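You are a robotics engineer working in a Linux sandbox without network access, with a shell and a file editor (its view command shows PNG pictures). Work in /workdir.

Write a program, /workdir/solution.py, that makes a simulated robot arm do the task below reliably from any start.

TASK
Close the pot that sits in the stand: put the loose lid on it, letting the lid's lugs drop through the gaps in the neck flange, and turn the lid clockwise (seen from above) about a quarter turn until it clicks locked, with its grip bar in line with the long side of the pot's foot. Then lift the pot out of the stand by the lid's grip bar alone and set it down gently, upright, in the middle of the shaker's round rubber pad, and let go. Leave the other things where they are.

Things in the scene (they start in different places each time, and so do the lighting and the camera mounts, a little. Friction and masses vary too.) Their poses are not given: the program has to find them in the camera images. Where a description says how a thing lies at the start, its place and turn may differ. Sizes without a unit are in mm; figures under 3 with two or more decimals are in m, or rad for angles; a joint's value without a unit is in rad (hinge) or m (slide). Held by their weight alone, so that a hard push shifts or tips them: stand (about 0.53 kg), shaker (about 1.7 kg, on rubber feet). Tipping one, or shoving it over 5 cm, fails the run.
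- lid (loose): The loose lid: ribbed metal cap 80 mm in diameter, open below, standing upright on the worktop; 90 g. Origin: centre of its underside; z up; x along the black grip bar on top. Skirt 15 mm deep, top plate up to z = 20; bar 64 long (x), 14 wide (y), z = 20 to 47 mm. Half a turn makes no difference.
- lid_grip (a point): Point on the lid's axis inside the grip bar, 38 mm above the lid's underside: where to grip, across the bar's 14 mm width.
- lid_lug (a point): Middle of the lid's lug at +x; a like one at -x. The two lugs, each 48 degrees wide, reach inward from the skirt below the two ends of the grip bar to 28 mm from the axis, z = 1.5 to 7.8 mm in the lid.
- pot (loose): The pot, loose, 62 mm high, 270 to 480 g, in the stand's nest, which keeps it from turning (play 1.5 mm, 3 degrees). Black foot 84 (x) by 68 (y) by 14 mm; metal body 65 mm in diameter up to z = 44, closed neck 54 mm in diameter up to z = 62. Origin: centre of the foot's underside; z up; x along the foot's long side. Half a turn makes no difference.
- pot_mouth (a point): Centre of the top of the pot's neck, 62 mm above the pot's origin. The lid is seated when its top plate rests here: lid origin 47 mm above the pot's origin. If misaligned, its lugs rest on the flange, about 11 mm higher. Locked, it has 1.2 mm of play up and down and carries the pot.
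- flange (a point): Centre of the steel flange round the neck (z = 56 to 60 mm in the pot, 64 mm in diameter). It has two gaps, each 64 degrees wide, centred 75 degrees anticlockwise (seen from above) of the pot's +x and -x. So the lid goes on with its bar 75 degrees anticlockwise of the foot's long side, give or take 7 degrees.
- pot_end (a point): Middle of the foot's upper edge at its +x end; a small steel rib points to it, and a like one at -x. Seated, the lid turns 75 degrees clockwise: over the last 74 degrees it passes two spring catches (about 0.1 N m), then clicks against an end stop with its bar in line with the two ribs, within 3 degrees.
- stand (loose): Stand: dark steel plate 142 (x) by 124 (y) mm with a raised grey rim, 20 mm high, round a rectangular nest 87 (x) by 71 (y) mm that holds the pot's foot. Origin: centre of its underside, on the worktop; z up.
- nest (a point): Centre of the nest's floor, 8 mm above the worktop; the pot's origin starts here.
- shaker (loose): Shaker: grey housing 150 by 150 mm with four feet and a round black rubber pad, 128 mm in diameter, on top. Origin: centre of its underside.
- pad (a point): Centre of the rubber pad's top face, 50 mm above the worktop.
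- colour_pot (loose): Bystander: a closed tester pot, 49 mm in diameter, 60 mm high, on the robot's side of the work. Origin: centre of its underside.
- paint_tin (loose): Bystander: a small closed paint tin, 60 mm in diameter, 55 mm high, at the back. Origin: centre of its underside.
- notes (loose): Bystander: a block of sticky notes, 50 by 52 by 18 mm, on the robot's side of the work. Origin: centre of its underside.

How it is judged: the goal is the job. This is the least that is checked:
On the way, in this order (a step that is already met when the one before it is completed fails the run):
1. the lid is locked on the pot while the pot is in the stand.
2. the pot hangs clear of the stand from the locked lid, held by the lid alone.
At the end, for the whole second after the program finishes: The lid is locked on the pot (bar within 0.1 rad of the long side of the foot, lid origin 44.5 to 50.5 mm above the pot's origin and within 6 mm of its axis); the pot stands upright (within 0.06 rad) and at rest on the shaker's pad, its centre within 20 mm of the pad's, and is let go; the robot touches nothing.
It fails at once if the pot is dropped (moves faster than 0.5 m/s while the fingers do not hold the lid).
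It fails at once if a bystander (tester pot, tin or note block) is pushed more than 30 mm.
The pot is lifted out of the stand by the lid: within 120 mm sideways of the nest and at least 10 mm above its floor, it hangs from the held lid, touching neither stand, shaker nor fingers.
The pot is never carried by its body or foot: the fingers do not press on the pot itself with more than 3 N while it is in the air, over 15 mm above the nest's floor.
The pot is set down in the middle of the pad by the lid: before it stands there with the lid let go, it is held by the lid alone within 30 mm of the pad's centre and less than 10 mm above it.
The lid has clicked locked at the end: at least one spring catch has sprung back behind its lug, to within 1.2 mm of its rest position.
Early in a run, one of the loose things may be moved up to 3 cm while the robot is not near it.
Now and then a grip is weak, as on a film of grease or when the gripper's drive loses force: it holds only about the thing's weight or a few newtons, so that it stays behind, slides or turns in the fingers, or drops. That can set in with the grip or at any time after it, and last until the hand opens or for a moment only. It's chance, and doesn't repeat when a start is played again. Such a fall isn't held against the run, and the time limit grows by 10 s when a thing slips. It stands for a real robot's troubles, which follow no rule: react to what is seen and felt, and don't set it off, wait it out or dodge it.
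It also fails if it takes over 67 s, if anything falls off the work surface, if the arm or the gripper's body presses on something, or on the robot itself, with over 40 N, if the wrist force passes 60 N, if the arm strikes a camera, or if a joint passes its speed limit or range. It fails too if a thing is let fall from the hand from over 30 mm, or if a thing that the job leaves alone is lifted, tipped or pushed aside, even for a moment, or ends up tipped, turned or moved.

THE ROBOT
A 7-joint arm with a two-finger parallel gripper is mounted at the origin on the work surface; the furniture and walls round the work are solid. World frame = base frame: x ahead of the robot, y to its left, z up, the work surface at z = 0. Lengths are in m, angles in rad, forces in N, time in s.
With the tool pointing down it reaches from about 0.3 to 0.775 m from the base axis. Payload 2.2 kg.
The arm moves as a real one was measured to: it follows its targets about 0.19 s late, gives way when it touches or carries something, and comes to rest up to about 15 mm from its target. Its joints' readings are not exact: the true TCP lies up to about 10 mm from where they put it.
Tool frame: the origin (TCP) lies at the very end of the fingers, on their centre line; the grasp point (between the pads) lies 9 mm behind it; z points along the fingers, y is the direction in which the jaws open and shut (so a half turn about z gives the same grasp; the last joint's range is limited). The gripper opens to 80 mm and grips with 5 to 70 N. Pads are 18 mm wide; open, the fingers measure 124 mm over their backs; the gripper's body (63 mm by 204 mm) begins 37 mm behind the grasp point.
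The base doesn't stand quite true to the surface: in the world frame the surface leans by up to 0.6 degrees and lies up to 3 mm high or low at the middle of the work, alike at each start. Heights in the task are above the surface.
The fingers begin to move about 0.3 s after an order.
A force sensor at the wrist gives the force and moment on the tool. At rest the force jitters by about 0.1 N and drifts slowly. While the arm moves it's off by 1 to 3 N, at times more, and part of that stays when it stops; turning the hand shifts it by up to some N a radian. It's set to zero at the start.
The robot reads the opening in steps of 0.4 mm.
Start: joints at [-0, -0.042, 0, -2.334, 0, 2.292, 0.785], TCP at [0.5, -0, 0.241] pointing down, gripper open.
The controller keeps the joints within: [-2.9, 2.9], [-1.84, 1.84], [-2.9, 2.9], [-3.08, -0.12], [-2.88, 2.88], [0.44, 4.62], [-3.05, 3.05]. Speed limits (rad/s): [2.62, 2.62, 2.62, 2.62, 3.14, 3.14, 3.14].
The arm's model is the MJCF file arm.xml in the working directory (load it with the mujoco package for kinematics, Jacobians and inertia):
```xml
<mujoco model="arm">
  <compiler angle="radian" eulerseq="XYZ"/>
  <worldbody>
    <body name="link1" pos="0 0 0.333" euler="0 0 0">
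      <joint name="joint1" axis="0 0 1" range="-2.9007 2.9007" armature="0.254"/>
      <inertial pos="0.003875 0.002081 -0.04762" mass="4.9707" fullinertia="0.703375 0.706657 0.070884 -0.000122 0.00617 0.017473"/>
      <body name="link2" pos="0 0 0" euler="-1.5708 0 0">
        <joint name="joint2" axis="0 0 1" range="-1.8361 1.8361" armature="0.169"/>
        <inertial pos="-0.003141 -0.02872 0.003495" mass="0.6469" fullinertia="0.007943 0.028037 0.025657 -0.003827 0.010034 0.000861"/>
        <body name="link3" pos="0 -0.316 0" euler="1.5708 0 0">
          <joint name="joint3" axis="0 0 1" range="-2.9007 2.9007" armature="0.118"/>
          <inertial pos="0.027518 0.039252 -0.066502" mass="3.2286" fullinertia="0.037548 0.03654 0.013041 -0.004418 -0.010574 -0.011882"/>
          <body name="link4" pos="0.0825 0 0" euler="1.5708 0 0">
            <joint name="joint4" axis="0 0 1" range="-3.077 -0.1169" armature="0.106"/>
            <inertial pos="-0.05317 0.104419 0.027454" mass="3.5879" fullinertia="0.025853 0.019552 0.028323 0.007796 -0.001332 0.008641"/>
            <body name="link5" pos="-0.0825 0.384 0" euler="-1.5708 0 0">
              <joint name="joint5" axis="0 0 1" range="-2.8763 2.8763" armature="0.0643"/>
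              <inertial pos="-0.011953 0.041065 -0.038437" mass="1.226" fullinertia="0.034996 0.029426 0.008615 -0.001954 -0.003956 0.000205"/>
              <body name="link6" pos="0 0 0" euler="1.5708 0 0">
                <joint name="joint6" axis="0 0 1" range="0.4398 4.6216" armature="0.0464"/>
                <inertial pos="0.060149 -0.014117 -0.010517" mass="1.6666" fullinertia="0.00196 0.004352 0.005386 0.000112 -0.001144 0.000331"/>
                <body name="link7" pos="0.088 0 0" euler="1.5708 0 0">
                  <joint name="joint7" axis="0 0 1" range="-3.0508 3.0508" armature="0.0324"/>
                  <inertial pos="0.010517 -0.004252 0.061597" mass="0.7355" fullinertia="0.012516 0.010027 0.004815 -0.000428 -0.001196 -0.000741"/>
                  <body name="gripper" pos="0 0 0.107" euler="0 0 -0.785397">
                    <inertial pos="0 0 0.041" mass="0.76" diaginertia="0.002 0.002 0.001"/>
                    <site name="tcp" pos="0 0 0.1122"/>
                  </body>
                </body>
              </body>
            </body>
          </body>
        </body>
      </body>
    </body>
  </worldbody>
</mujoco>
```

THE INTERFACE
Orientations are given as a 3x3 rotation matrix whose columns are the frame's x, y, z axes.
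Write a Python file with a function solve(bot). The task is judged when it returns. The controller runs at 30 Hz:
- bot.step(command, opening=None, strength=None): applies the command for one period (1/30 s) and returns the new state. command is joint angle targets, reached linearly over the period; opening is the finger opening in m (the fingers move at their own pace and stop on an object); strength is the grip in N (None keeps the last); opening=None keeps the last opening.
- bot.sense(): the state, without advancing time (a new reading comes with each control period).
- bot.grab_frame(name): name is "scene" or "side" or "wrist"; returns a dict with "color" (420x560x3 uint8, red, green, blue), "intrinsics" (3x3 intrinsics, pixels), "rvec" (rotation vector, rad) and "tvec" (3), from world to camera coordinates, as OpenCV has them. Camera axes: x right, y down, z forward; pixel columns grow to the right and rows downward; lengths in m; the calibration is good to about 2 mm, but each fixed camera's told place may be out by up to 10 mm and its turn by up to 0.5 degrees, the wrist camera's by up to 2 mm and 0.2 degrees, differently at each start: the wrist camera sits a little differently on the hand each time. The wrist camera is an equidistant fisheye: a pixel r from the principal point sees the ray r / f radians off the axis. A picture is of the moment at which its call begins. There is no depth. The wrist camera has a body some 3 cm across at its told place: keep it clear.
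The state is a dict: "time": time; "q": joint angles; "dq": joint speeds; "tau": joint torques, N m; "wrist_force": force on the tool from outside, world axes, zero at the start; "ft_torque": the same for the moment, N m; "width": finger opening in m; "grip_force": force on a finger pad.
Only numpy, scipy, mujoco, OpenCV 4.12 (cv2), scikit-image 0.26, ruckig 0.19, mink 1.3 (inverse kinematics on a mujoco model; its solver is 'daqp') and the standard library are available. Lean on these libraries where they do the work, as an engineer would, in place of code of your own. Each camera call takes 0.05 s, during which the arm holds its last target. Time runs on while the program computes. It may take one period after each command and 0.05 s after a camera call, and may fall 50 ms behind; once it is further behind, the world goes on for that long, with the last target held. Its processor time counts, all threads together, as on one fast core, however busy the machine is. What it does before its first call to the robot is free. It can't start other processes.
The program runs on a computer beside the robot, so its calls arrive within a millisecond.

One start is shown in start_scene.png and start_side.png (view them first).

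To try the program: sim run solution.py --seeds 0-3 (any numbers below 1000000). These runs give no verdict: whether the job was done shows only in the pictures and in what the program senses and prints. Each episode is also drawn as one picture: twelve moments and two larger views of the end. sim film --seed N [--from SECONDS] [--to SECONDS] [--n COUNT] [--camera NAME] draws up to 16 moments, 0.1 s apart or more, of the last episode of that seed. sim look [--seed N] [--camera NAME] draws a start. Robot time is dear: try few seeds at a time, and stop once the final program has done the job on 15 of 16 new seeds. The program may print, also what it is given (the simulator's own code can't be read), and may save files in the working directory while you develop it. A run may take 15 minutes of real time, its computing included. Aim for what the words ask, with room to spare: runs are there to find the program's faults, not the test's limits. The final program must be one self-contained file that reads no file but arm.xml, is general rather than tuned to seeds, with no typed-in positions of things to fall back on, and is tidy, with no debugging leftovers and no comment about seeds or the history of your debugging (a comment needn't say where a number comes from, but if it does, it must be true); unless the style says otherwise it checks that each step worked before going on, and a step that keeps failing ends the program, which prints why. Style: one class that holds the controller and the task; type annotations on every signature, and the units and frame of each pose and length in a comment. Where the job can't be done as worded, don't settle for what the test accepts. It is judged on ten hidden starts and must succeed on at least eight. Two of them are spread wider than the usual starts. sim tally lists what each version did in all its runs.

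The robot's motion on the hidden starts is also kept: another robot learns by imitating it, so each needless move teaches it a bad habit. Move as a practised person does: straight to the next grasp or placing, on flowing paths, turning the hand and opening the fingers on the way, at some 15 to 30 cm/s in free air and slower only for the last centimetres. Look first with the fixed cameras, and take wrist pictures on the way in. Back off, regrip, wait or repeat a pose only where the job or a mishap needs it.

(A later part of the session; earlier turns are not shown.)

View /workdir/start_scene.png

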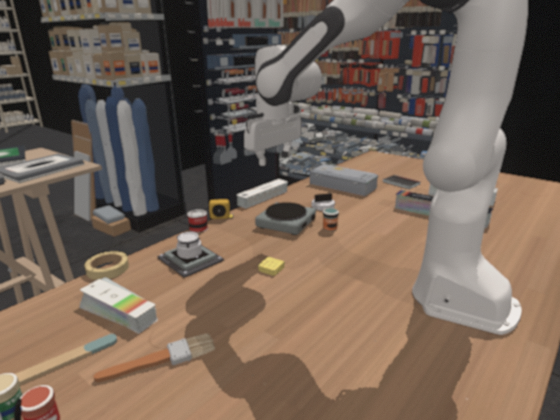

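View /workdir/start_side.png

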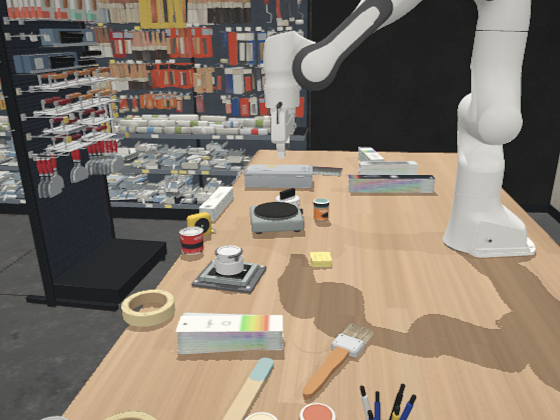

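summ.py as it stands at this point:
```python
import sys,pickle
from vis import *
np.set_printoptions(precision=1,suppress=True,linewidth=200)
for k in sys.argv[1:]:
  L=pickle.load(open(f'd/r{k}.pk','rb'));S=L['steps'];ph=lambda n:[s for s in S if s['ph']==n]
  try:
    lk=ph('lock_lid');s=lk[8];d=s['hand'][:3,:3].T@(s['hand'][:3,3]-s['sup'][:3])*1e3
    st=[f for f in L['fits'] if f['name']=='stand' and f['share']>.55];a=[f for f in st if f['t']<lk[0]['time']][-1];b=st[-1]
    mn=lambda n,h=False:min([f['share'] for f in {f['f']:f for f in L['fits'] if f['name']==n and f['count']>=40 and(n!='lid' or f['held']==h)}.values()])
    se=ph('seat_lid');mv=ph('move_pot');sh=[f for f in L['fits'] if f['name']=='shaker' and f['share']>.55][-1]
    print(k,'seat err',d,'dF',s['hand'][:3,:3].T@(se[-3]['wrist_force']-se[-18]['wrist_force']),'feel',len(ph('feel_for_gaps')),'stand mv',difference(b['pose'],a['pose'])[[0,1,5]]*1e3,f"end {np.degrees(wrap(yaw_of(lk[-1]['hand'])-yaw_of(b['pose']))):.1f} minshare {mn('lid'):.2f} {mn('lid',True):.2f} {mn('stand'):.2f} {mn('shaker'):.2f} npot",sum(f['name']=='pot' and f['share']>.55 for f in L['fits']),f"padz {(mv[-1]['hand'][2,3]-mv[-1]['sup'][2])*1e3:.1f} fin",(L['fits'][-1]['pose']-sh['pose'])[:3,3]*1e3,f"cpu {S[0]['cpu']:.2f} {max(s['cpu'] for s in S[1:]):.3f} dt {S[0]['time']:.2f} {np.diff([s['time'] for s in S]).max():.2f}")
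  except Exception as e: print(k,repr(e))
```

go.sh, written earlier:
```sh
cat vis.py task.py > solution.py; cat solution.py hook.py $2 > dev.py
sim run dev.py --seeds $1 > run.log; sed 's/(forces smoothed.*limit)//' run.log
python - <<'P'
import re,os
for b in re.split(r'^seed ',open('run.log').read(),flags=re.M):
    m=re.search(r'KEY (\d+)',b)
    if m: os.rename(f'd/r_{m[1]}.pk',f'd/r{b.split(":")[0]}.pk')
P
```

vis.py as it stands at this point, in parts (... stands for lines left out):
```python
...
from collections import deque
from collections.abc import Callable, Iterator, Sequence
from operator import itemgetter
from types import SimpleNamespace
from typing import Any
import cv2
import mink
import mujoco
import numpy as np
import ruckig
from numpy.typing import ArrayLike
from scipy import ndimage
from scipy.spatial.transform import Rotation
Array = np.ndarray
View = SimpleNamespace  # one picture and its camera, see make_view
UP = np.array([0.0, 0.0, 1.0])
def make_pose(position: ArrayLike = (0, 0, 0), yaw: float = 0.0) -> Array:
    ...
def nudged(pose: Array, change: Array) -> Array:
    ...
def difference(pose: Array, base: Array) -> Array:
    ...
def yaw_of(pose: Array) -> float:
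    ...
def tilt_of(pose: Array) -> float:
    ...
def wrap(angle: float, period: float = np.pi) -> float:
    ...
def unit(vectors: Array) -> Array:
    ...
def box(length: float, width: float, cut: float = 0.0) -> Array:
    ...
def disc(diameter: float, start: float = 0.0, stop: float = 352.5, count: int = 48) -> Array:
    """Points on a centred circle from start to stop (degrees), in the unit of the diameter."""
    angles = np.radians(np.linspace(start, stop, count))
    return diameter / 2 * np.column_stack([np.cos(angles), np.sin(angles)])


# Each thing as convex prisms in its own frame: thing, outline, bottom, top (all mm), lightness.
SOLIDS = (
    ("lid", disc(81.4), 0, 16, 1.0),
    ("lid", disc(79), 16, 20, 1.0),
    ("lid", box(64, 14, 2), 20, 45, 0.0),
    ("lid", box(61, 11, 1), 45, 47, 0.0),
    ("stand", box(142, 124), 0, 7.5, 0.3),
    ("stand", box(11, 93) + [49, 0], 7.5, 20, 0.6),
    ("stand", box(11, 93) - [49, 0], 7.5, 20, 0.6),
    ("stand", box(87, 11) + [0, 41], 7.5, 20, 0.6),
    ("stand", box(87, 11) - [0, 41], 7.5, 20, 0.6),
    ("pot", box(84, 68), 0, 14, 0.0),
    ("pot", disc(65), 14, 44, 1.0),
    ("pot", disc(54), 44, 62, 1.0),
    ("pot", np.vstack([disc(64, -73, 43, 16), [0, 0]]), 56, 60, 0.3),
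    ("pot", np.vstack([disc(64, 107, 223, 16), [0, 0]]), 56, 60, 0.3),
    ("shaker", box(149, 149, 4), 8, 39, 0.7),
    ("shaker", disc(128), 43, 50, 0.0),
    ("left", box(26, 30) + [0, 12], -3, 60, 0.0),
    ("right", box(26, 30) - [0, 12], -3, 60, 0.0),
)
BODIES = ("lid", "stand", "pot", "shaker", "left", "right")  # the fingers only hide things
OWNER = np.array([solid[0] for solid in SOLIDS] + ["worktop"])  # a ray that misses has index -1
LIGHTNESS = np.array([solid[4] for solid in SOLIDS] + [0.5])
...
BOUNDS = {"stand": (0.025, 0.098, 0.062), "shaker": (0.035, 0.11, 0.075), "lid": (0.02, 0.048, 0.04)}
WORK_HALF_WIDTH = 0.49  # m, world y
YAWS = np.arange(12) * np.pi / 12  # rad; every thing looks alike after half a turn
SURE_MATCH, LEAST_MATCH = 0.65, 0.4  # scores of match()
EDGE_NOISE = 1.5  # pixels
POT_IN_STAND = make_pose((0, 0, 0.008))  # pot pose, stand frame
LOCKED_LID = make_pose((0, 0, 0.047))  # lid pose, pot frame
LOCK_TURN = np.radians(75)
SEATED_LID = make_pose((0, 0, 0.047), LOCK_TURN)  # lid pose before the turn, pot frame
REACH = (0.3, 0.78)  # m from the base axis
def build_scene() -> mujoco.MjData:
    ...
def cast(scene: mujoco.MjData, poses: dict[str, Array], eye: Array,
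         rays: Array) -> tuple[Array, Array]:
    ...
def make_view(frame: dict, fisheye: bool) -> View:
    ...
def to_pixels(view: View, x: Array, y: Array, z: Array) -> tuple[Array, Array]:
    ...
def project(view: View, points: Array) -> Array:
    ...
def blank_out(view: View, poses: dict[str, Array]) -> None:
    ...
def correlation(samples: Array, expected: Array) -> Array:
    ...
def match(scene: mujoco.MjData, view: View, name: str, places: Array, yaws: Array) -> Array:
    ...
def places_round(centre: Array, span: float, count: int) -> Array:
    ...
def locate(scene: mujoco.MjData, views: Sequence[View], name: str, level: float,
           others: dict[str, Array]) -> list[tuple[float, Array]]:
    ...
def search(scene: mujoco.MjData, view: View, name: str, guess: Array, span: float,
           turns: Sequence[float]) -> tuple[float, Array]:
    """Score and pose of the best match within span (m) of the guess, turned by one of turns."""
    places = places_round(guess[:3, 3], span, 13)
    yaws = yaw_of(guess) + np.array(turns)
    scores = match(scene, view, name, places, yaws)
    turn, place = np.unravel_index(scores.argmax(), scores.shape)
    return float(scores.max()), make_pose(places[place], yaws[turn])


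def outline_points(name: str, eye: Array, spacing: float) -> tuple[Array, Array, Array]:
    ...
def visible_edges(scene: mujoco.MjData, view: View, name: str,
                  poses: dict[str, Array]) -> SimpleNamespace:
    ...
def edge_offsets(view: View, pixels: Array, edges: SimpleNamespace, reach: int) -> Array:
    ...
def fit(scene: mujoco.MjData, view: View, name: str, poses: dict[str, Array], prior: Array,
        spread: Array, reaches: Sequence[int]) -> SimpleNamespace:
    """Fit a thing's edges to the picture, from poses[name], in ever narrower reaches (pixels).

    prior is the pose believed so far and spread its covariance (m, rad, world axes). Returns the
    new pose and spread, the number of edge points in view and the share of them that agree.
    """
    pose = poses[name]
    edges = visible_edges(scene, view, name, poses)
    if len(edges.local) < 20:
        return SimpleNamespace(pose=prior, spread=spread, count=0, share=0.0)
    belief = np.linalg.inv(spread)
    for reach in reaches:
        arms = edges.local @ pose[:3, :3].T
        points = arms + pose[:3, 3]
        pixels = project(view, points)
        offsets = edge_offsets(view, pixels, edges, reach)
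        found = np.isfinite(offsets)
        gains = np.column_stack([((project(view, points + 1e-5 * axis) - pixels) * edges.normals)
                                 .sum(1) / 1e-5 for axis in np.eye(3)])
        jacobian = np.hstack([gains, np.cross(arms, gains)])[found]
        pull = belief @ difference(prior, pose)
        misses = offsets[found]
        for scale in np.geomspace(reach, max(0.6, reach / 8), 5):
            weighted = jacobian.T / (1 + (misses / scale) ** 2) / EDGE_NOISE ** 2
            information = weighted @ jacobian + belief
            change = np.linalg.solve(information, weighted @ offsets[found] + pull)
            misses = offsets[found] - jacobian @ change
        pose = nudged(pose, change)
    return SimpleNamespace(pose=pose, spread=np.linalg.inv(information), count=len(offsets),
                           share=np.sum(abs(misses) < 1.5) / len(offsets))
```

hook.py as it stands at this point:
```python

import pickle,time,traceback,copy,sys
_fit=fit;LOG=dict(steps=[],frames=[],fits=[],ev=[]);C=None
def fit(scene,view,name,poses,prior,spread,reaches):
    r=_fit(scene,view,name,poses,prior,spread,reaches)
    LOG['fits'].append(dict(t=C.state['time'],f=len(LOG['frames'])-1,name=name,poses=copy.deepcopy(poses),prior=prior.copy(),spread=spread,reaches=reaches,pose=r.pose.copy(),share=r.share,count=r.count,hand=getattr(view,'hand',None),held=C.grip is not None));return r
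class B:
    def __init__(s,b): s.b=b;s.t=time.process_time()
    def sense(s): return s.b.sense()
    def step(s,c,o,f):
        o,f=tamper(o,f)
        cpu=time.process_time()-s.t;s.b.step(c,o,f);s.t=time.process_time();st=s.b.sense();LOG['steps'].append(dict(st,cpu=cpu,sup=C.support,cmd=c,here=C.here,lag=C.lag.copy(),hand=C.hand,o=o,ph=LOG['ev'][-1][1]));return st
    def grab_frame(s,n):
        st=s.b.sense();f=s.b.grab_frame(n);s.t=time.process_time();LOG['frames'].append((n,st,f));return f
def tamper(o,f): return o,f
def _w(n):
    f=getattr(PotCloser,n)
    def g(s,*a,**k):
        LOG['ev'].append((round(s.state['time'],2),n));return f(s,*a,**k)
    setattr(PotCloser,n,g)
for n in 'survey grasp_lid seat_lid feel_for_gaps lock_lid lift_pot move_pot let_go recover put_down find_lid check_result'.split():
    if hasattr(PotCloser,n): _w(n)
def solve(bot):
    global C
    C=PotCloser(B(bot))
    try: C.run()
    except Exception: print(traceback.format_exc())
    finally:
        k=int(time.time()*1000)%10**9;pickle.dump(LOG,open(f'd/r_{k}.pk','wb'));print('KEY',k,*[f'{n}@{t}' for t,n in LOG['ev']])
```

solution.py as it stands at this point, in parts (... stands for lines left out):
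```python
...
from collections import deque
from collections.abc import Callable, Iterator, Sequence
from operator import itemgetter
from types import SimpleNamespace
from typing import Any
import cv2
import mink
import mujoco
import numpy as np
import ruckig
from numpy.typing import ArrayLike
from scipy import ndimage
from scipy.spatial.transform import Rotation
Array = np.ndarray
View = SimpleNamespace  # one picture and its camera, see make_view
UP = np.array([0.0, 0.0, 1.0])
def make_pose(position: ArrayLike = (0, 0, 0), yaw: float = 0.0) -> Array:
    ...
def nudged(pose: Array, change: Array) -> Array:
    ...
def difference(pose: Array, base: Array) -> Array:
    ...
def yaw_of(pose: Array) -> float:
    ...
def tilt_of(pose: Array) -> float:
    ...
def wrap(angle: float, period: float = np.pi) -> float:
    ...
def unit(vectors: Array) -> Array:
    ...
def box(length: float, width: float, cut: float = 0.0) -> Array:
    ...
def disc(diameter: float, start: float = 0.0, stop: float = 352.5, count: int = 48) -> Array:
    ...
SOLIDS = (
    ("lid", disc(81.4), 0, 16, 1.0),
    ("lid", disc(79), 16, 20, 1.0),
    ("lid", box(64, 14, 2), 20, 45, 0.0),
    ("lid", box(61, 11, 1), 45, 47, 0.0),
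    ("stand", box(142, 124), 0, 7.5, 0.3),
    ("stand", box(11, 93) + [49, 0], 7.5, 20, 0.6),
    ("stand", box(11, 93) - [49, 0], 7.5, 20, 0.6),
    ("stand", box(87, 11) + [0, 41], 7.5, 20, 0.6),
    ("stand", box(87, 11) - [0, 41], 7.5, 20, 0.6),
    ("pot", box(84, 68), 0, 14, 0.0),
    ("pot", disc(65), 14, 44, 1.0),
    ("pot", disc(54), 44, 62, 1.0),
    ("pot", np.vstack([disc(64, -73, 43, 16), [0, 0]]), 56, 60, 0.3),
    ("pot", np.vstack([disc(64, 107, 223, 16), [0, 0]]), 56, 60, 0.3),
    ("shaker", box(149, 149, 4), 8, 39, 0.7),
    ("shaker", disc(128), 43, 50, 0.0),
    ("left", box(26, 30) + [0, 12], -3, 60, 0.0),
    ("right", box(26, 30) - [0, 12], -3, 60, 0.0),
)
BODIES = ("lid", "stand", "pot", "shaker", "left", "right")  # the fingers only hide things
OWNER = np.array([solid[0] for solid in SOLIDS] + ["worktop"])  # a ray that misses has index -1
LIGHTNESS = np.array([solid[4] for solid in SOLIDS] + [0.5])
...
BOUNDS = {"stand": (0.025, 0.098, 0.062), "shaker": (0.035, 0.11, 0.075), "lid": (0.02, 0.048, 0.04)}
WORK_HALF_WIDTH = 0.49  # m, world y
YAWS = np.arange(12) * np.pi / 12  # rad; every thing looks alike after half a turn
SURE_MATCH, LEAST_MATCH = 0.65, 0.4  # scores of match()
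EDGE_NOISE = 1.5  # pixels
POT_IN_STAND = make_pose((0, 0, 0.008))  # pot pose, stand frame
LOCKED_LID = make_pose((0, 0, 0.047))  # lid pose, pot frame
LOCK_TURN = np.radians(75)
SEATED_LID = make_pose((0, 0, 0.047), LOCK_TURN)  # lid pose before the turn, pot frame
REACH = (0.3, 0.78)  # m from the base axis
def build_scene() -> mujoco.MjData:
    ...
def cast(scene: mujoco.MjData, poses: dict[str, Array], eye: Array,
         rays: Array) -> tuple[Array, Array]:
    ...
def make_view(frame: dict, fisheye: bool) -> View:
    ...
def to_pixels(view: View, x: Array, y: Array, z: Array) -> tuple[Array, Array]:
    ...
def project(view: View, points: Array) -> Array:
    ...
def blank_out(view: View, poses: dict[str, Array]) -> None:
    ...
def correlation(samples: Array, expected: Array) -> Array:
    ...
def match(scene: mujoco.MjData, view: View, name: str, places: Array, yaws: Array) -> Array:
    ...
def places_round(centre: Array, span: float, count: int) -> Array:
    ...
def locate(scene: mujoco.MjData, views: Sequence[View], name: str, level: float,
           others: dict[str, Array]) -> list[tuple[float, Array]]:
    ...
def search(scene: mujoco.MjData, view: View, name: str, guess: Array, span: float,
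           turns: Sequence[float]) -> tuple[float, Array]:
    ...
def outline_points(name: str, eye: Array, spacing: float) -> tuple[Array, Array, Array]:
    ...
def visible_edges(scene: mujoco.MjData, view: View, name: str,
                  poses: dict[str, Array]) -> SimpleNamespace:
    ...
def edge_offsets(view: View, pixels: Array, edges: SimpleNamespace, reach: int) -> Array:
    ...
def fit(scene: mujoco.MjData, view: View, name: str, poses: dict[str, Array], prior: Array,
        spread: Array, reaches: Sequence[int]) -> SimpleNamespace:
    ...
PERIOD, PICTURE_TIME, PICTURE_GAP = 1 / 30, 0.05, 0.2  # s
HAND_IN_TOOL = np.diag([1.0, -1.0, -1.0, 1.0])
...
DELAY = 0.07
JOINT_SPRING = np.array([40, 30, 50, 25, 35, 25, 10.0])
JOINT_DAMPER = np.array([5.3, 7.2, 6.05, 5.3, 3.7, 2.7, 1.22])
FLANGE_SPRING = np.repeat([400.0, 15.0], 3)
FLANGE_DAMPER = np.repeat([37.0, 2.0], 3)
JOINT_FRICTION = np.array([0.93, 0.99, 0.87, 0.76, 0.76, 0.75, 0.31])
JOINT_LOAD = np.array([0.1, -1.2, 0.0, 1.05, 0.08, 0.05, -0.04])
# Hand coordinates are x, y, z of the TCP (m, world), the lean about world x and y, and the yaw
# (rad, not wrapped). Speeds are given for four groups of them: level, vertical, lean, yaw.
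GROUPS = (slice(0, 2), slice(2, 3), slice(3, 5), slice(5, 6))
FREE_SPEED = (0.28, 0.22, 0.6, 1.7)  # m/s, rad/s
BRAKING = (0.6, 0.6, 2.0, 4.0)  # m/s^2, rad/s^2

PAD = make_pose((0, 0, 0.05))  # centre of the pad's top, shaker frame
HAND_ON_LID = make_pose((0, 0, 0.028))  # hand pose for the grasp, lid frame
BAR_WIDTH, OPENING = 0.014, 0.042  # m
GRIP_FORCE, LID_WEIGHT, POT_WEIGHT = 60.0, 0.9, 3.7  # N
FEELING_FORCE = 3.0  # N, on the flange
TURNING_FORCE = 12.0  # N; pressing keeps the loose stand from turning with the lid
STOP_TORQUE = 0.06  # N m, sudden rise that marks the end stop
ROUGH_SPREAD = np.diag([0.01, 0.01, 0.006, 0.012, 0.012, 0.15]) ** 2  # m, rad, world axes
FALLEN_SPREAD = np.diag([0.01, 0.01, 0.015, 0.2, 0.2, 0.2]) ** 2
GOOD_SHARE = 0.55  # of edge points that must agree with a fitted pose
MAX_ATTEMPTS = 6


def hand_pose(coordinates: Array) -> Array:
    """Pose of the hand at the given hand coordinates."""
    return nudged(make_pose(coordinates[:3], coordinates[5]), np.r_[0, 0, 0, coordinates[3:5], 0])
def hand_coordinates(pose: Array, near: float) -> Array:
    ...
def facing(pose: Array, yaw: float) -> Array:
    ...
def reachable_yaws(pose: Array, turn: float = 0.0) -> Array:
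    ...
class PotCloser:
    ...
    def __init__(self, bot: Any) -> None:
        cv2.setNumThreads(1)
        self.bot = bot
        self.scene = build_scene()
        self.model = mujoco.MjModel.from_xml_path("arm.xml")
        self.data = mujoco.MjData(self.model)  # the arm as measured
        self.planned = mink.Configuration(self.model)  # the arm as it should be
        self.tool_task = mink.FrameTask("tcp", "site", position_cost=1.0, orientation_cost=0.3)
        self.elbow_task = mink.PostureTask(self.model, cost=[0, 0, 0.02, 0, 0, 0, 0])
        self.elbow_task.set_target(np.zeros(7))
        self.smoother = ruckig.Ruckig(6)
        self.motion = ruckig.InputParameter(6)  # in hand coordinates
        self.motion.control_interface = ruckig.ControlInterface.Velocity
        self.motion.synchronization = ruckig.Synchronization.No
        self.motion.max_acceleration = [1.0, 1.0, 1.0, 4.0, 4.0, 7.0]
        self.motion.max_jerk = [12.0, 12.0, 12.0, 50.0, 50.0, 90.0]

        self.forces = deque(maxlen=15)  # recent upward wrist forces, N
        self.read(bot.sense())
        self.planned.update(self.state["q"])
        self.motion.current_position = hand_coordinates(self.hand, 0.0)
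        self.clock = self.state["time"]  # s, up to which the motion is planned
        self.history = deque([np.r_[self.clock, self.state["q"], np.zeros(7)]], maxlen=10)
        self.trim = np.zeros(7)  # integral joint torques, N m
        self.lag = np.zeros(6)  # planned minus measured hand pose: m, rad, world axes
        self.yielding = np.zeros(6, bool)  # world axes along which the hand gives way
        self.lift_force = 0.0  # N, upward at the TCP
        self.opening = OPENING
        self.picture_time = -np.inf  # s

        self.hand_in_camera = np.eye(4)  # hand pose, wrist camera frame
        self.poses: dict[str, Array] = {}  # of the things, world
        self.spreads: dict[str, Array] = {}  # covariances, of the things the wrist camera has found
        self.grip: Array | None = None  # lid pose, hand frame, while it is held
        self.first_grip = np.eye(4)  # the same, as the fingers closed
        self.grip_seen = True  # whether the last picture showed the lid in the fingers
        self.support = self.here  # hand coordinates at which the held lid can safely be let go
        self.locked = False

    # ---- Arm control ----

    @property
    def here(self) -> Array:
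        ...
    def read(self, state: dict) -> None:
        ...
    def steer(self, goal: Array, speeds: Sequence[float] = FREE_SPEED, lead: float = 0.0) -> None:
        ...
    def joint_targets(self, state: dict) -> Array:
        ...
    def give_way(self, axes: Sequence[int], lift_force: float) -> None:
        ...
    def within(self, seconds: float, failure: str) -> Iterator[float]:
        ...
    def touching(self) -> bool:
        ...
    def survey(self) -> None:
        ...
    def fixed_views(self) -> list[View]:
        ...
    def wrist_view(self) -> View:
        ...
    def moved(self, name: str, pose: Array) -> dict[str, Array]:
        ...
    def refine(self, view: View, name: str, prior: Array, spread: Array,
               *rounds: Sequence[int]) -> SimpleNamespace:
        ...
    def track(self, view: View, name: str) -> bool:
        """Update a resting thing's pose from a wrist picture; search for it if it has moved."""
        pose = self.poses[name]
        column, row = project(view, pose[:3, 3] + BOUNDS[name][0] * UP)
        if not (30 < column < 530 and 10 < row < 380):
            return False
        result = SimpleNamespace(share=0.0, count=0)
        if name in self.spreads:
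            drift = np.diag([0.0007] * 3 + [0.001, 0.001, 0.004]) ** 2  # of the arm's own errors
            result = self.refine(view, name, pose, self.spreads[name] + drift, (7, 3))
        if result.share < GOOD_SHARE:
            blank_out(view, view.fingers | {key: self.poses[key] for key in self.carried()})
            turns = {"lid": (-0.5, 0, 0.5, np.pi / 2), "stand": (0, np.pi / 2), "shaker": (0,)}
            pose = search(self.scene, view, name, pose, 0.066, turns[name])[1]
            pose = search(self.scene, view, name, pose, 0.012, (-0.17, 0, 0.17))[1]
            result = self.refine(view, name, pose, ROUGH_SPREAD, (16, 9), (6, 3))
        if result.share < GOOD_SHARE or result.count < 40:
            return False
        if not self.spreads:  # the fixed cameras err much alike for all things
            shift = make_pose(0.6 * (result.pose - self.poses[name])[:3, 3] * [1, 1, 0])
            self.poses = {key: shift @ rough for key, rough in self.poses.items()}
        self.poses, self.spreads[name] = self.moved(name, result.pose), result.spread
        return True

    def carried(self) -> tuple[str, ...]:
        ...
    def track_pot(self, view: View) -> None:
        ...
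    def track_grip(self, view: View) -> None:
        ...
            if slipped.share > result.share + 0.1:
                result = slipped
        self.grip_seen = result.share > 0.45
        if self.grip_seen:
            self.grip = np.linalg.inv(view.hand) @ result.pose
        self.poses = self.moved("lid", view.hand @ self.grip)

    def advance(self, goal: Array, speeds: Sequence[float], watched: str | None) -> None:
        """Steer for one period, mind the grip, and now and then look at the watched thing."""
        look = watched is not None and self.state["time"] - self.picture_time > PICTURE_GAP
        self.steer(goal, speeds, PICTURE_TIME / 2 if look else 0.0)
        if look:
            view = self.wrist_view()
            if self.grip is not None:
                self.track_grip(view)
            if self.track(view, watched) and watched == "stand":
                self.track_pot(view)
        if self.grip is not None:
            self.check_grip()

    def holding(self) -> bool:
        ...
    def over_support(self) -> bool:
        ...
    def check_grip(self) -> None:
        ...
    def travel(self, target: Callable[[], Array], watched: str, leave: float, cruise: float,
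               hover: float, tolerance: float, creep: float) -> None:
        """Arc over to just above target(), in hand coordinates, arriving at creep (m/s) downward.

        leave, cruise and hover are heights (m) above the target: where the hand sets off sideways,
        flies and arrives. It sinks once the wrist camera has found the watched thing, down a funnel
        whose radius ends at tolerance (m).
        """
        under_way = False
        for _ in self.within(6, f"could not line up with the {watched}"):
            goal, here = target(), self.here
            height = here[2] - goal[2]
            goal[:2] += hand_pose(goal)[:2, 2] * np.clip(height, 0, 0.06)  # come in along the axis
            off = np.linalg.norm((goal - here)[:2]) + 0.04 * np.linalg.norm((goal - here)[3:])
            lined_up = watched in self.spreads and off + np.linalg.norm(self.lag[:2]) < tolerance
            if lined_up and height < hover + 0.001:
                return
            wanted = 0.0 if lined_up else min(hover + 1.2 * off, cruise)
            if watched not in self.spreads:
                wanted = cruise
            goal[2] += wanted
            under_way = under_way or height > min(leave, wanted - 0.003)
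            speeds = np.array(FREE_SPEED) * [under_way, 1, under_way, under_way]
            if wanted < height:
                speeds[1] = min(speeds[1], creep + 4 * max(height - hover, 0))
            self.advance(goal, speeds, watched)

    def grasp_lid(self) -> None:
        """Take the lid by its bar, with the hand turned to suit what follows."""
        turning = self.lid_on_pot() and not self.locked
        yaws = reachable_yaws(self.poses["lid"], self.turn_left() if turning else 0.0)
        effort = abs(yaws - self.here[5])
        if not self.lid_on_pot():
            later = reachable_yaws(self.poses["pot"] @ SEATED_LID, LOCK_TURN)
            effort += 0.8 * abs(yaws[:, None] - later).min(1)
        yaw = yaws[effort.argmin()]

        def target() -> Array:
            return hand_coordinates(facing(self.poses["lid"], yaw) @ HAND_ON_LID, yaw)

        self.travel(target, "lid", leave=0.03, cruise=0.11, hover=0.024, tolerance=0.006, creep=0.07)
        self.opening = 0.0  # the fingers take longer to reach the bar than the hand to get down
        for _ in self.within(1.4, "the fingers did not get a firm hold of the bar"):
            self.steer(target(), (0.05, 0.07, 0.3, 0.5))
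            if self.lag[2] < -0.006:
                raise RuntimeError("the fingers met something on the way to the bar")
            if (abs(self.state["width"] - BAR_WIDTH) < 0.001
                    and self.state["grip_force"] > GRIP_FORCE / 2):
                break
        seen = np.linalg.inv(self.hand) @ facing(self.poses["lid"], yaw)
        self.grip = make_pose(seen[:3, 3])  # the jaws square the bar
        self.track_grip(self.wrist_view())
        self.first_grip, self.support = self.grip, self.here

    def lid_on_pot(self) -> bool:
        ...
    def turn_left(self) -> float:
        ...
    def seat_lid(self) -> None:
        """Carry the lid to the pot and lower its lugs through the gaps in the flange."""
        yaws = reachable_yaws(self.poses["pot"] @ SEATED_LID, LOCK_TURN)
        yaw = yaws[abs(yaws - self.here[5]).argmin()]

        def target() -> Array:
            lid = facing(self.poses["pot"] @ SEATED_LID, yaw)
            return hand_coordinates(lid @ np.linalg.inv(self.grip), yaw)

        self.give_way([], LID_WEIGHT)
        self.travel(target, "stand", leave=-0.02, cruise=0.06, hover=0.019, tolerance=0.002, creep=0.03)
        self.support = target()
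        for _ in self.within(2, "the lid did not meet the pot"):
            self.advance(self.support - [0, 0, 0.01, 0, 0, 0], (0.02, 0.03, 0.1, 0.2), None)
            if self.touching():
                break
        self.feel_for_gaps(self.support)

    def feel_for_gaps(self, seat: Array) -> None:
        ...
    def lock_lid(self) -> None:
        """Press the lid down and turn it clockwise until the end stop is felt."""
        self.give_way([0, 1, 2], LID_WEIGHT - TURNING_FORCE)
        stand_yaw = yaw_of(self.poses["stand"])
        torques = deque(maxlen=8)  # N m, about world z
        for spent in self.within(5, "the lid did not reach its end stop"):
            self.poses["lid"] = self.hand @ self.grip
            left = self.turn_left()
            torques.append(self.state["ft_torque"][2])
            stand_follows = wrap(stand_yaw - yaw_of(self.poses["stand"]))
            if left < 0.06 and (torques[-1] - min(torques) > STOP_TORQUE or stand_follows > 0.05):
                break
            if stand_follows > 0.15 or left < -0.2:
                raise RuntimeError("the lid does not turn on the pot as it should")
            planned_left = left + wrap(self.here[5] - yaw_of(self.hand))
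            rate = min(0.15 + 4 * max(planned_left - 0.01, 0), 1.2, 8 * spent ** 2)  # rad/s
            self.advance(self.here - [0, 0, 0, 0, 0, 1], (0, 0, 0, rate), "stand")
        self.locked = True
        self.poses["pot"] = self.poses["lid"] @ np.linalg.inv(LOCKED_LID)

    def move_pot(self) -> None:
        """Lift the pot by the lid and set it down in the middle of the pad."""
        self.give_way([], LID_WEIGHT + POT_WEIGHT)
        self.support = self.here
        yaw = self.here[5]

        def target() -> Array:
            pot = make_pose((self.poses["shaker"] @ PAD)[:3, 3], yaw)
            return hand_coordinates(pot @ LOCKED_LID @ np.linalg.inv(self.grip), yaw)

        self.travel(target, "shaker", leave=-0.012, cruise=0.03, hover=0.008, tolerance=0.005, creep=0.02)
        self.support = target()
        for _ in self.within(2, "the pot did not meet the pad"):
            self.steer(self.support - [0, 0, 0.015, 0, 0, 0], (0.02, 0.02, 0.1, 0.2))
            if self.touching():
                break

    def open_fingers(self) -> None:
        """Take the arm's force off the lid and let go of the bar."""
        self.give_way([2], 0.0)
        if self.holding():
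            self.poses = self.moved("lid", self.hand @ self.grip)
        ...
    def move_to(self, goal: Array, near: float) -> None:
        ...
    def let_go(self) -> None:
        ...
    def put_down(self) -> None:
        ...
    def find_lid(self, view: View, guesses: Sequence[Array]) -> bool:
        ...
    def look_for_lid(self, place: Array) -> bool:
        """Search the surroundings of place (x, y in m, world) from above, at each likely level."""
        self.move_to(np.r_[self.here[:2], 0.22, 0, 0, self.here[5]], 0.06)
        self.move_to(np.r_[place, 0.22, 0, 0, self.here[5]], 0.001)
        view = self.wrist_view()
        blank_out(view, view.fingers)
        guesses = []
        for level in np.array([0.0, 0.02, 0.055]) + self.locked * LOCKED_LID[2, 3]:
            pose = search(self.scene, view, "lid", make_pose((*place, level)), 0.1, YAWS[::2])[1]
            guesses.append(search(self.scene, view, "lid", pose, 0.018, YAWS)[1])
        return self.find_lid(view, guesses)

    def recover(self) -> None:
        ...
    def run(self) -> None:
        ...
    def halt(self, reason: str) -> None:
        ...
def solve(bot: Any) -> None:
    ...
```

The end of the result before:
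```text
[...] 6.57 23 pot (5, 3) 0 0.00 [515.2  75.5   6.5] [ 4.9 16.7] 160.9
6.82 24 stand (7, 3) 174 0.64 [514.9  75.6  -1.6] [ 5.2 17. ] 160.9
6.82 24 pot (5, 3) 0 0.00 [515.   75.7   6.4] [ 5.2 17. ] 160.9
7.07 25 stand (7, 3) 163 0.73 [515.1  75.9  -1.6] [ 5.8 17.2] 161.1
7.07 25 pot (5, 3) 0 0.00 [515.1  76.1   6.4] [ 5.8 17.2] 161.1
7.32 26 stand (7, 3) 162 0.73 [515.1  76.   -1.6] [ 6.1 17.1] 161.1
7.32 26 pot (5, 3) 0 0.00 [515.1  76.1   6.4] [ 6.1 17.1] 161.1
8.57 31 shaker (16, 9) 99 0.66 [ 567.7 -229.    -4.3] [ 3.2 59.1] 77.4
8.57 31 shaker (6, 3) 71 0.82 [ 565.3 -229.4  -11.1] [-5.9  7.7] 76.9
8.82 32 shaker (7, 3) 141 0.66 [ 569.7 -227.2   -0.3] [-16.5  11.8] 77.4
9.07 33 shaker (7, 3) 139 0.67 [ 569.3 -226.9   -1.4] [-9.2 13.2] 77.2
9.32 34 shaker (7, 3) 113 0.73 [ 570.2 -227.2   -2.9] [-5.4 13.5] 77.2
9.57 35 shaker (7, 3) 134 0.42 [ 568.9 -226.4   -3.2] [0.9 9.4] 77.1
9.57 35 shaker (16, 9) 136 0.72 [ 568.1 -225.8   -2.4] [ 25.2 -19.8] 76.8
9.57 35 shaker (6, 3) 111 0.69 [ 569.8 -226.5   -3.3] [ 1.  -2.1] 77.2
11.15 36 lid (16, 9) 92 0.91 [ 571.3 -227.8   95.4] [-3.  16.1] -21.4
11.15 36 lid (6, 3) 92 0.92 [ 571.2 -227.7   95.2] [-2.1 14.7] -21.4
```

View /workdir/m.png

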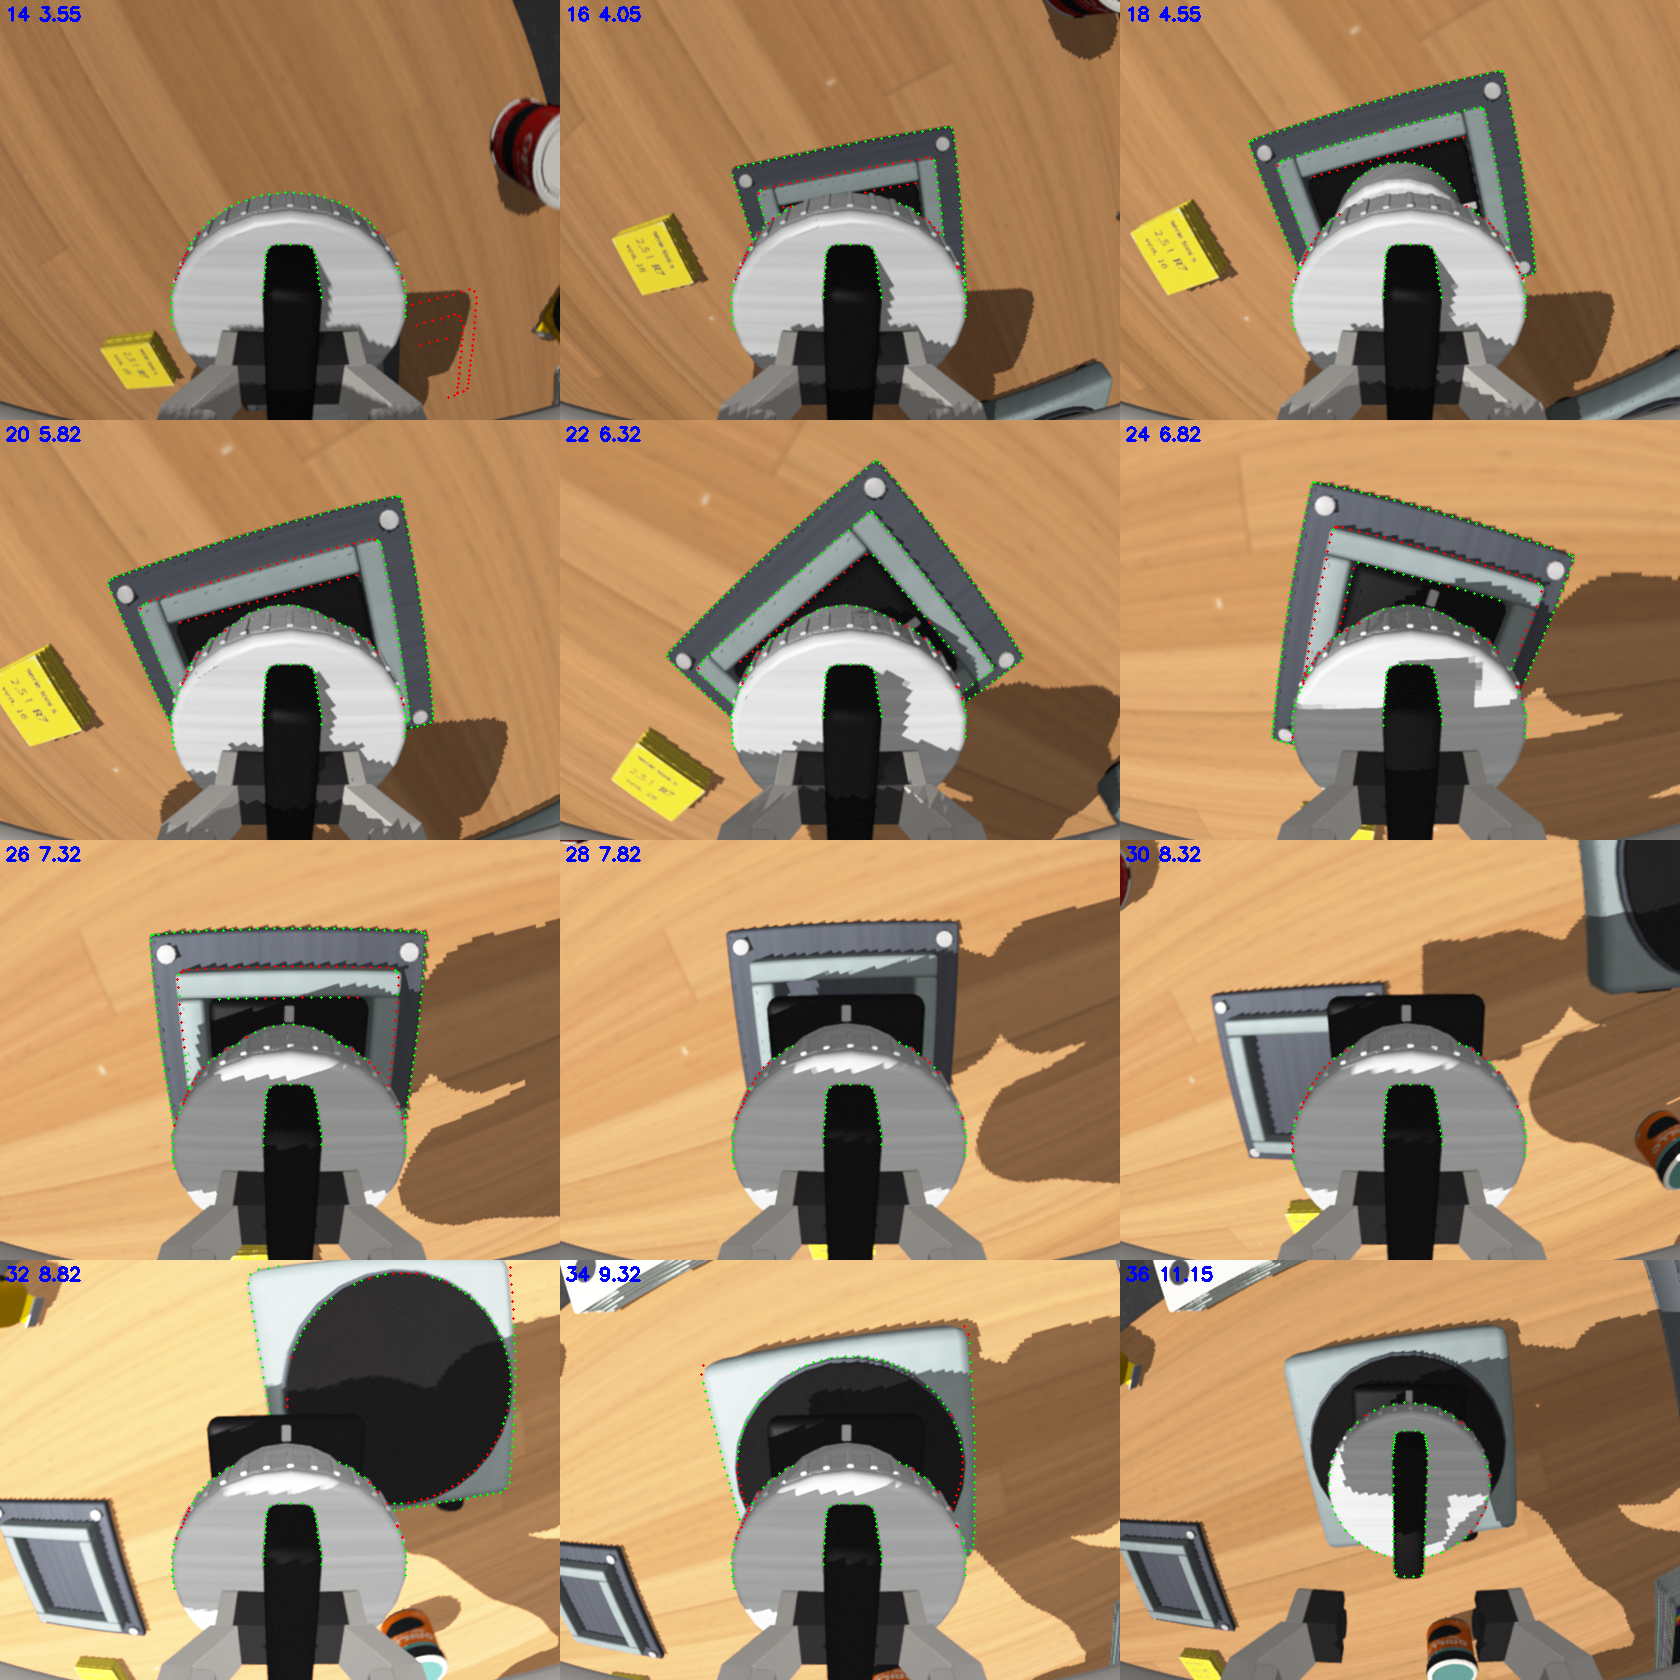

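```bash
cd /workdir; python - <<'E'
s=open('vis.py').read()
a=s.index('SOLIDS = (');b=s.index('    ("pot", box(84')
s=s[:a]+'''# Sizes that the task does not give, such as rounded edges and ribs, were fitted to wrist pictures.
SOLIDS = (
    ("lid", disc(80), 0, 2, 1.0),
    ("lid", disc(81.4), 2, 16.5, 1.0),
    ("lid", disc(78.2), 16.5, 20, 1.0),
    ("lid", box(64, 14, 2), 21.5, 44, 0.0),
    ("lid", box(61, 11, 1), 44, 47, 0.0),
    ("stand", box(142, 124), 0, 8, 0.3),
    ("stand", box(11, 94.5) + [49.75, 0], 8, 19.6, 0.6),
    ("stand", box(11, 94.5) - [49.75, 0], 8, 19.6, 0.6),
    ("stand", box(88.5, 11) + [0, 41.75], 8, 19.6, 0.6),
    ("stand", box(88.5, 11) - [0, 41.75], 8, 19.6, 0.6),
'''+s[b:]
s=s.replace('box(149, 149, 4), 8, 39, 0.7),','box(147, 147, 4.7), 11, 37, 0.7),\n    ("shaker", disc(130), 41, 46.5, 0.0),').replace('disc(128), 43, 50','disc(128), 46.5, 50')
s=s.replace("len(edges.local) < 20","len(edges.local) < 12").replace("share=np.sum(abs(misses) < 1.5)","share=np.sum(abs(misses) < tolerance)")
s=s.replace("""    return SimpleNamespace(pose=pose, spread=np.linalg""","""    tolerance = np.maximum(1.5, 0.0006 * np.linalg.norm(gains[found], axis=1))  # pixels
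    return SimpleNamespace(pose=pose, spread=np.linalg""")
open('vis.py','w').write(s)
s=open('task.py').read()
a=s.index('''            turns = {"lid"''');b=s.index("        if not self.spreads:")
s=s[:a]+'''            for turn, doubt in ((0.0, 0.0), (np.pi / 2, 0.15)):
                turns = turn + np.array([-0.5, 0, 0.5] if name == "lid" else [0])
                guess = search(self.scene, view, name, pose, 0.066, turns)
                guess = search(self.scene, view, name, guess, 0.012, (-0.17, 0, 0.17))
                found = self.refine(view, name, guess, ROUGH_SPREAD, (16, 9), (6, 3))
                if found.share - doubt > max(result.share, SURE_SHARE):
                    result = found
                    break
        if result.share < GOOD_SHARE or result.count < LEAST_EDGE_POINTS[name]:
            return False
'''+s[b:]
s=s.replace("GOOD_SHARE = 0.55  # of edge points that must agree with a fitted pose","""GOOD_SHARE, SURE_SHARE = 0.55, 0.65  # of edge points that must agree to follow, to find a thing
LEAST_EDGE_POINTS = {"lid": 40, "stand": 80, "shaker": 75}""")
s=s.replace("HAND_ON_LID =","RIB = np.array([0.038, 0.0, 0.015])  # middle of the steel rib on the foot, pot frame\nHAND_ON_LID =")
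s=s.replace("""        self.locked = False

""","""        self.locked = False
        self.pot_hangs = False  # whether the pot has been seen or felt to hang from the lid
        self.empty_force = 0.0  # N, upward wrist force just before the grasp

""",1)
s=s.replace('''    def advance(''','''    def pot_under_lid(self, view: View) -> bool:
        """Whether the foot's bright rib shows on black, in line with the held lid's bar."""
        pot = self.poses["lid"] @ np.linalg.inv(LOCKED_LID)
        across = np.arange(-12, 13) / 1000  # m, pot y
        points = (RIB + np.outer(across, [0, 1, 0])) @ pot[:3, :3].T + pot[:3, 3]
        light = cv2.remap(view.edges, np.float32(project(view, points))[None], None,
                          cv2.INTER_LINEAR)[0, :, 0]
        return light[abs(across) < 0.003].max() > 1.3 * light[abs(across) > 0.006].max() + 5

    def advance(''')
s=s.replace('''                self.track_grip(view)
            if self.track''','''                self.track_grip(view)
            if watched == "shaker" and not self.over_support():
                self.pot_hangs |= self.pot_under_lid(view)
            if self.track''')
s=s.replace("        self.opening = 0.0  #","        self.empty_force = np.median(self.forces)\n        self.opening = 0.0  #")
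s=s.replace('''        self.support = self.here
        yaw = self.here[5]
''','''        self.support, self.pot_hangs = self.here, False
        yaw = self.here[5]
''')
s=s.replace('''creep=0.02)
''','''creep=0.02)
        weight = self.empty_force - np.median(self.forces)  # N
        if not (self.pot_hangs or self.over_support() or weight > LID_WEIGHT + POT_WEIGHT / 2):
            self.locked = False
            self.poses["pot"] = self.poses["stand"] @ POT_IN_STAND
            raise RuntimeError("the pot did not come along with the lid")
''')
s=s.replace("whether the pot has been seen or felt to hang","whether the pot has been seen to hang")
s=s.replace("min(hover + 1.2 * off, cruise)","min(hover + 1.2 * max(off - tolerance, 0), cruise)").replace("tolerance=0.002,","tolerance=0.0025,")
a=s.index("        stand_yaw = yaw_of");b=s.index("            planned_left =")
s=s[:a]+'''        stand_yaw = yaw_of(self.poses["stand"])
        dragged_early = 0.0  # rad, the stand's turn before the end stop could be met
        torques = deque(maxlen=12)  # N m, about world z
        for spent in self.within(5, "the lid did not reach its end stop"):
            self.poses["lid"] = self.hand @ self.grip
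            left = self.turn_left()
            dragged = wrap(stand_yaw - yaw_of(self.poses["stand"]))
            torques.append(self.state["ft_torque"][2])
            if left > 0.05:
                dragged_early = dragged
            elif torques[-1] - np.median(torques) > STOP_TORQUE or dragged > dragged_early + 0.03:
                break
            if dragged > 0.4 or left < -0.2:
                raise RuntimeError("the lid does not turn on the pot as it should")
            if dragged_early > 0.04:
                self.lift_force = LID_WEIGHT - 2 * TURNING_FORCE
'''+s[b:]
s=s.replace("YAWS[::2])[1]","YAWS[::2])").replace("0.018, YAWS)[1]","0.018, YAWS)")
open('task.py','w').write(s)
s=open('vis.py').read()
s=s.replace("turns: Sequence[float]) -> tuple[float, Array]:\n    \"\"\"Score and pose of","turns: Sequence[float]) -> Array:\n    \"\"\"Pose of").replace("return float(scores.max()), make_pose(places[place]","return make_pose(places[place]")
open('vis.py','w').write(s)
E
sed -i "s/print('KEY',k,/print('KEY',k,C.pot_hangs,/" hook.py
bash go.sh 5-14 | grep -v drawn; python summ.py $(seq 5 14)
```

```text
seed 5: ran (13.68 s)
  peaks : {'wrist_N': 12.91, 'joint_speed': 0.68}
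  printed:
    Done: the locked pot stands on the pad.
    KEY 219256408 True survey@0.0 grasp_lid@0.0 seat_lid@2.53 feel_for_gaps@5.82 lock_lid@6.82 move_pot@8.53 let_go@11.17
seed 6: ran (12.6 s, 0.07 s of it while the program computed)
  peaks : {'wrist_N': 14.01, 'joint_speed': 0.45}
  printed:
    Done: the locked pot stands on the pad.
    KEY 219255449 True survey@0.0 grasp_lid@0.0 seat_lid@2.0 feel_for_gaps@5.47 lock_lid@5.47 move_pot@7.58 let_go@10.08
seed 7: ran (12.62 s, 0.05 s of it while the program computed)
  peaks : {'wrist_N': 12.78, 'joint_speed': 0.67}
  printed:
    Done: the locked pot stands on the pad.
    KEY 219266525 True survey@0.0 grasp_lid@0.0 seat_lid@2.02 feel_for_gaps@4.95 lock_lid@4.95 move_pot@6.88 let_go@10.1
seed 8: ran (12.35 s, 0.05 s of it while the program computed)
  peaks : {'wrist_N': 16.66, 'joint_speed': 0.69}
  printed:
    Done: the locked pot stands on the pad.
    KEY 219310306 True survey@0.0 grasp_lid@0.0 seat_lid@2.3 feel_for_gaps@5.4 lock_lid@5.4 move_pot@7.52 let_go@9.83
seed 9: ran (12.85 s, 0.05 s of it while the program computed)
  peaks : {'wrist_N': 15.91, 'joint_speed': 0.45}
  printed:
    Done: the locked pot stands on the pad.
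    KEY 219403607 True survey@0.0 grasp_lid@0.0 seat_lid@1.98 feel_for_gaps@4.87 lock_lid@4.87 move_pot@6.73 let_go@10.33
seed 10: ran (15.19 s, 0.17 s of it while the program computed)
  peaks : {'wrist_N': 12.22, 'joint_speed': 0.45}
  printed:
    5.2 s: the grip on the bar is giving way
    Done: the locked pot stands on the pad.
    KEY 219367745 True survey@0.0 grasp_lid@0.0 seat_lid@1.85 feel_for_gaps@5.22 lock_lid@5.22 recover@5.25 find_lid@5.73 grasp_lid@5.73 lock_lid@6.96 move_pot@8.86 let_go@12.68
seed 11: ran (12.97 s)
  peaks : {'wrist_N': 15.82, 'joint_speed': 0.68}
  printed:
    Done: the locked pot stands on the pad.
    KEY 219382269 True survey@0.0 grasp_lid@0.0 seat_lid@2.68 feel_for_gaps@4.78 lock_lid@5.88 move_pot@7.78 let_go@10.45
seed 12: ran (13.61 s, 0.07 s of it while the program computed)
  peaks : {'wrist_N': 14.3, 'joint_speed': 0.69}
  printed:
    Done: the locked pot stands on the pad.
    KEY 219392556 True survey@0.0 grasp_lid@0.0 seat_lid@2.04 feel_for_gaps@4.74 lock_lid@5.84 move_pot@7.56 let_go@11.09
seed 13: ran (12.91 s, 0.06 s of it while the program computed)
  peaks : {'wrist_N': 14.31, 'joint_speed': 0.53}
  printed:
    Done: the locked pot stands on the pad.
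    KEY 219446824 True survey@0.0 grasp_lid@0.0 seat_lid@1.88 feel_for_gaps@4.79 lock_lid@4.79 move_pot@6.91 let_go@10.39
seed 14: ran (13.47 s, 0.06 s of it while the program computed)
  peaks : {'wrist_N': 13.78, 'joint_speed': 0.66}
  printed:
    Done: the locked pot stands on the pad.
    KEY 219462798 True survey@0.0 grasp_lid@0.0 seat_lid@1.81 feel_for_gaps@5.03 lock_lid@5.03 move_pot@7.03 let_go@10.96
10 run
5 seat err [-1.7 -1.4  0.4] dF [-1.6  0.8 -1. ] feel 30 stand mv [ 0.2 -1.1 -0.1] end -0.1 minshare 0.12 0.75 0.77 0.95 npot 5 padz -0.6 fin [ 1.5  0.6 94.7] cpu 0.46 0.155 dt 0.18 0.08
6 seat err [ 0.2 -0.8  0.9] dF [-0.7 -0.4  0.2] feel 0 stand mv [-0.5  0.4 -0.2] end -3.0 minshare 0.93 0.73 0.77 0.97 npot 13 padz 0.5 fin [ 1.8 -1.2 94.6] cpu 0.51 0.138 dt 0.25 0.08
7 seat err [ 0.9 -0.7  0.8] dF [-0.5  0.6  0.2] feel 0 stand mv [ 0.8  1.1 -0.6] end -1.5 minshare 0.94 0.74 0.80 0.98 npot 7 padz -0.4 fin [ 1.6 -0.4 94.5] cpu 0.48 0.124 dt 0.23 0.08
8 seat err [ 0.9 -1.2  1.8] dF [-0.4  0.5 -0.1] feel 0 stand mv [-0.2  2.1 -0.5] end -3.0 minshare 0.92 0.81 0.78 0.98 npot 7 padz -0.2 fin [ 2.2 -1.  95.2] cpu 0.45 0.107 dt 0.23 0.08
9 seat err [-0.  -1.1  1.3] dF [ 0.6  0.  -0.2] feel 0 stand mv [-1.   0.3 -3.3] end -1.3 minshare 0.85 0.74 0.73 0.93 npot 12 padz 0.3 fin [ 1.4 -0.8 95.7] cpu 0.50 0.106 dt 0.23 0.08
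10 seat err [-0.8 -0.8 -0.7] dF [0.2 0.8 2.2] feel 0 stand mv [1.  2.6 2.1] end -1.2 minshare 0.89 0.82 0.81 0.95 npot 6 padz -0.8 fin [ 2.2 -0.3 94.2] cpu 0.42 0.427 dt 0.25 0.19
11 seat err [ 0.7 -1.9  2.4] dF [ 0.9 -1.2  0.9] feel 33 stand mv [-1.1  2.5 -1.2] end -1.6 minshare 0.20 0.82 0.77 0.81 npot 4 padz 0.6 fin [ 1.5  0.1 95.6] cpu 0.44 0.179 dt 0.18 0.08
12 seat err [-0.4 -2.2  1. ] dF [-0.4 -0.1  0. ] feel 33 stand mv [ 0.6 -0.   1.1] end 0.1 minshare 0.95 0.73 0.77 0.99 npot 4 padz -0.6 fin [ 1.7 -1.2 94.8] cpu 0.53 0.119 dt 0.26 0.08
13 seat err [ 0.2 -0.6  0.7] dF [-0.8 -1.1  1.7] feel 0 stand mv [-1.2 -0.1  1.2] end -2.6 minshare 0.95 0.75 0.76 0.99 npot 15 padz -0.3 fin [ 1.6 -0.4 95.3] cpu 0.49 0.120 dt 0.24 0.08
14 seat err [ 0.1 -1.3  0.9] dF [-0.3  0.5  0.3] feel 0 stand mv [-0.7  1.4 -2. ] end -1.9 minshare 0.96 0.73 0.00 0.98 npot 9 padz 0.4 fin [ 2.3 -1.1 95.5] cpu 0.54 0.177 dt 0.24 0.08
```

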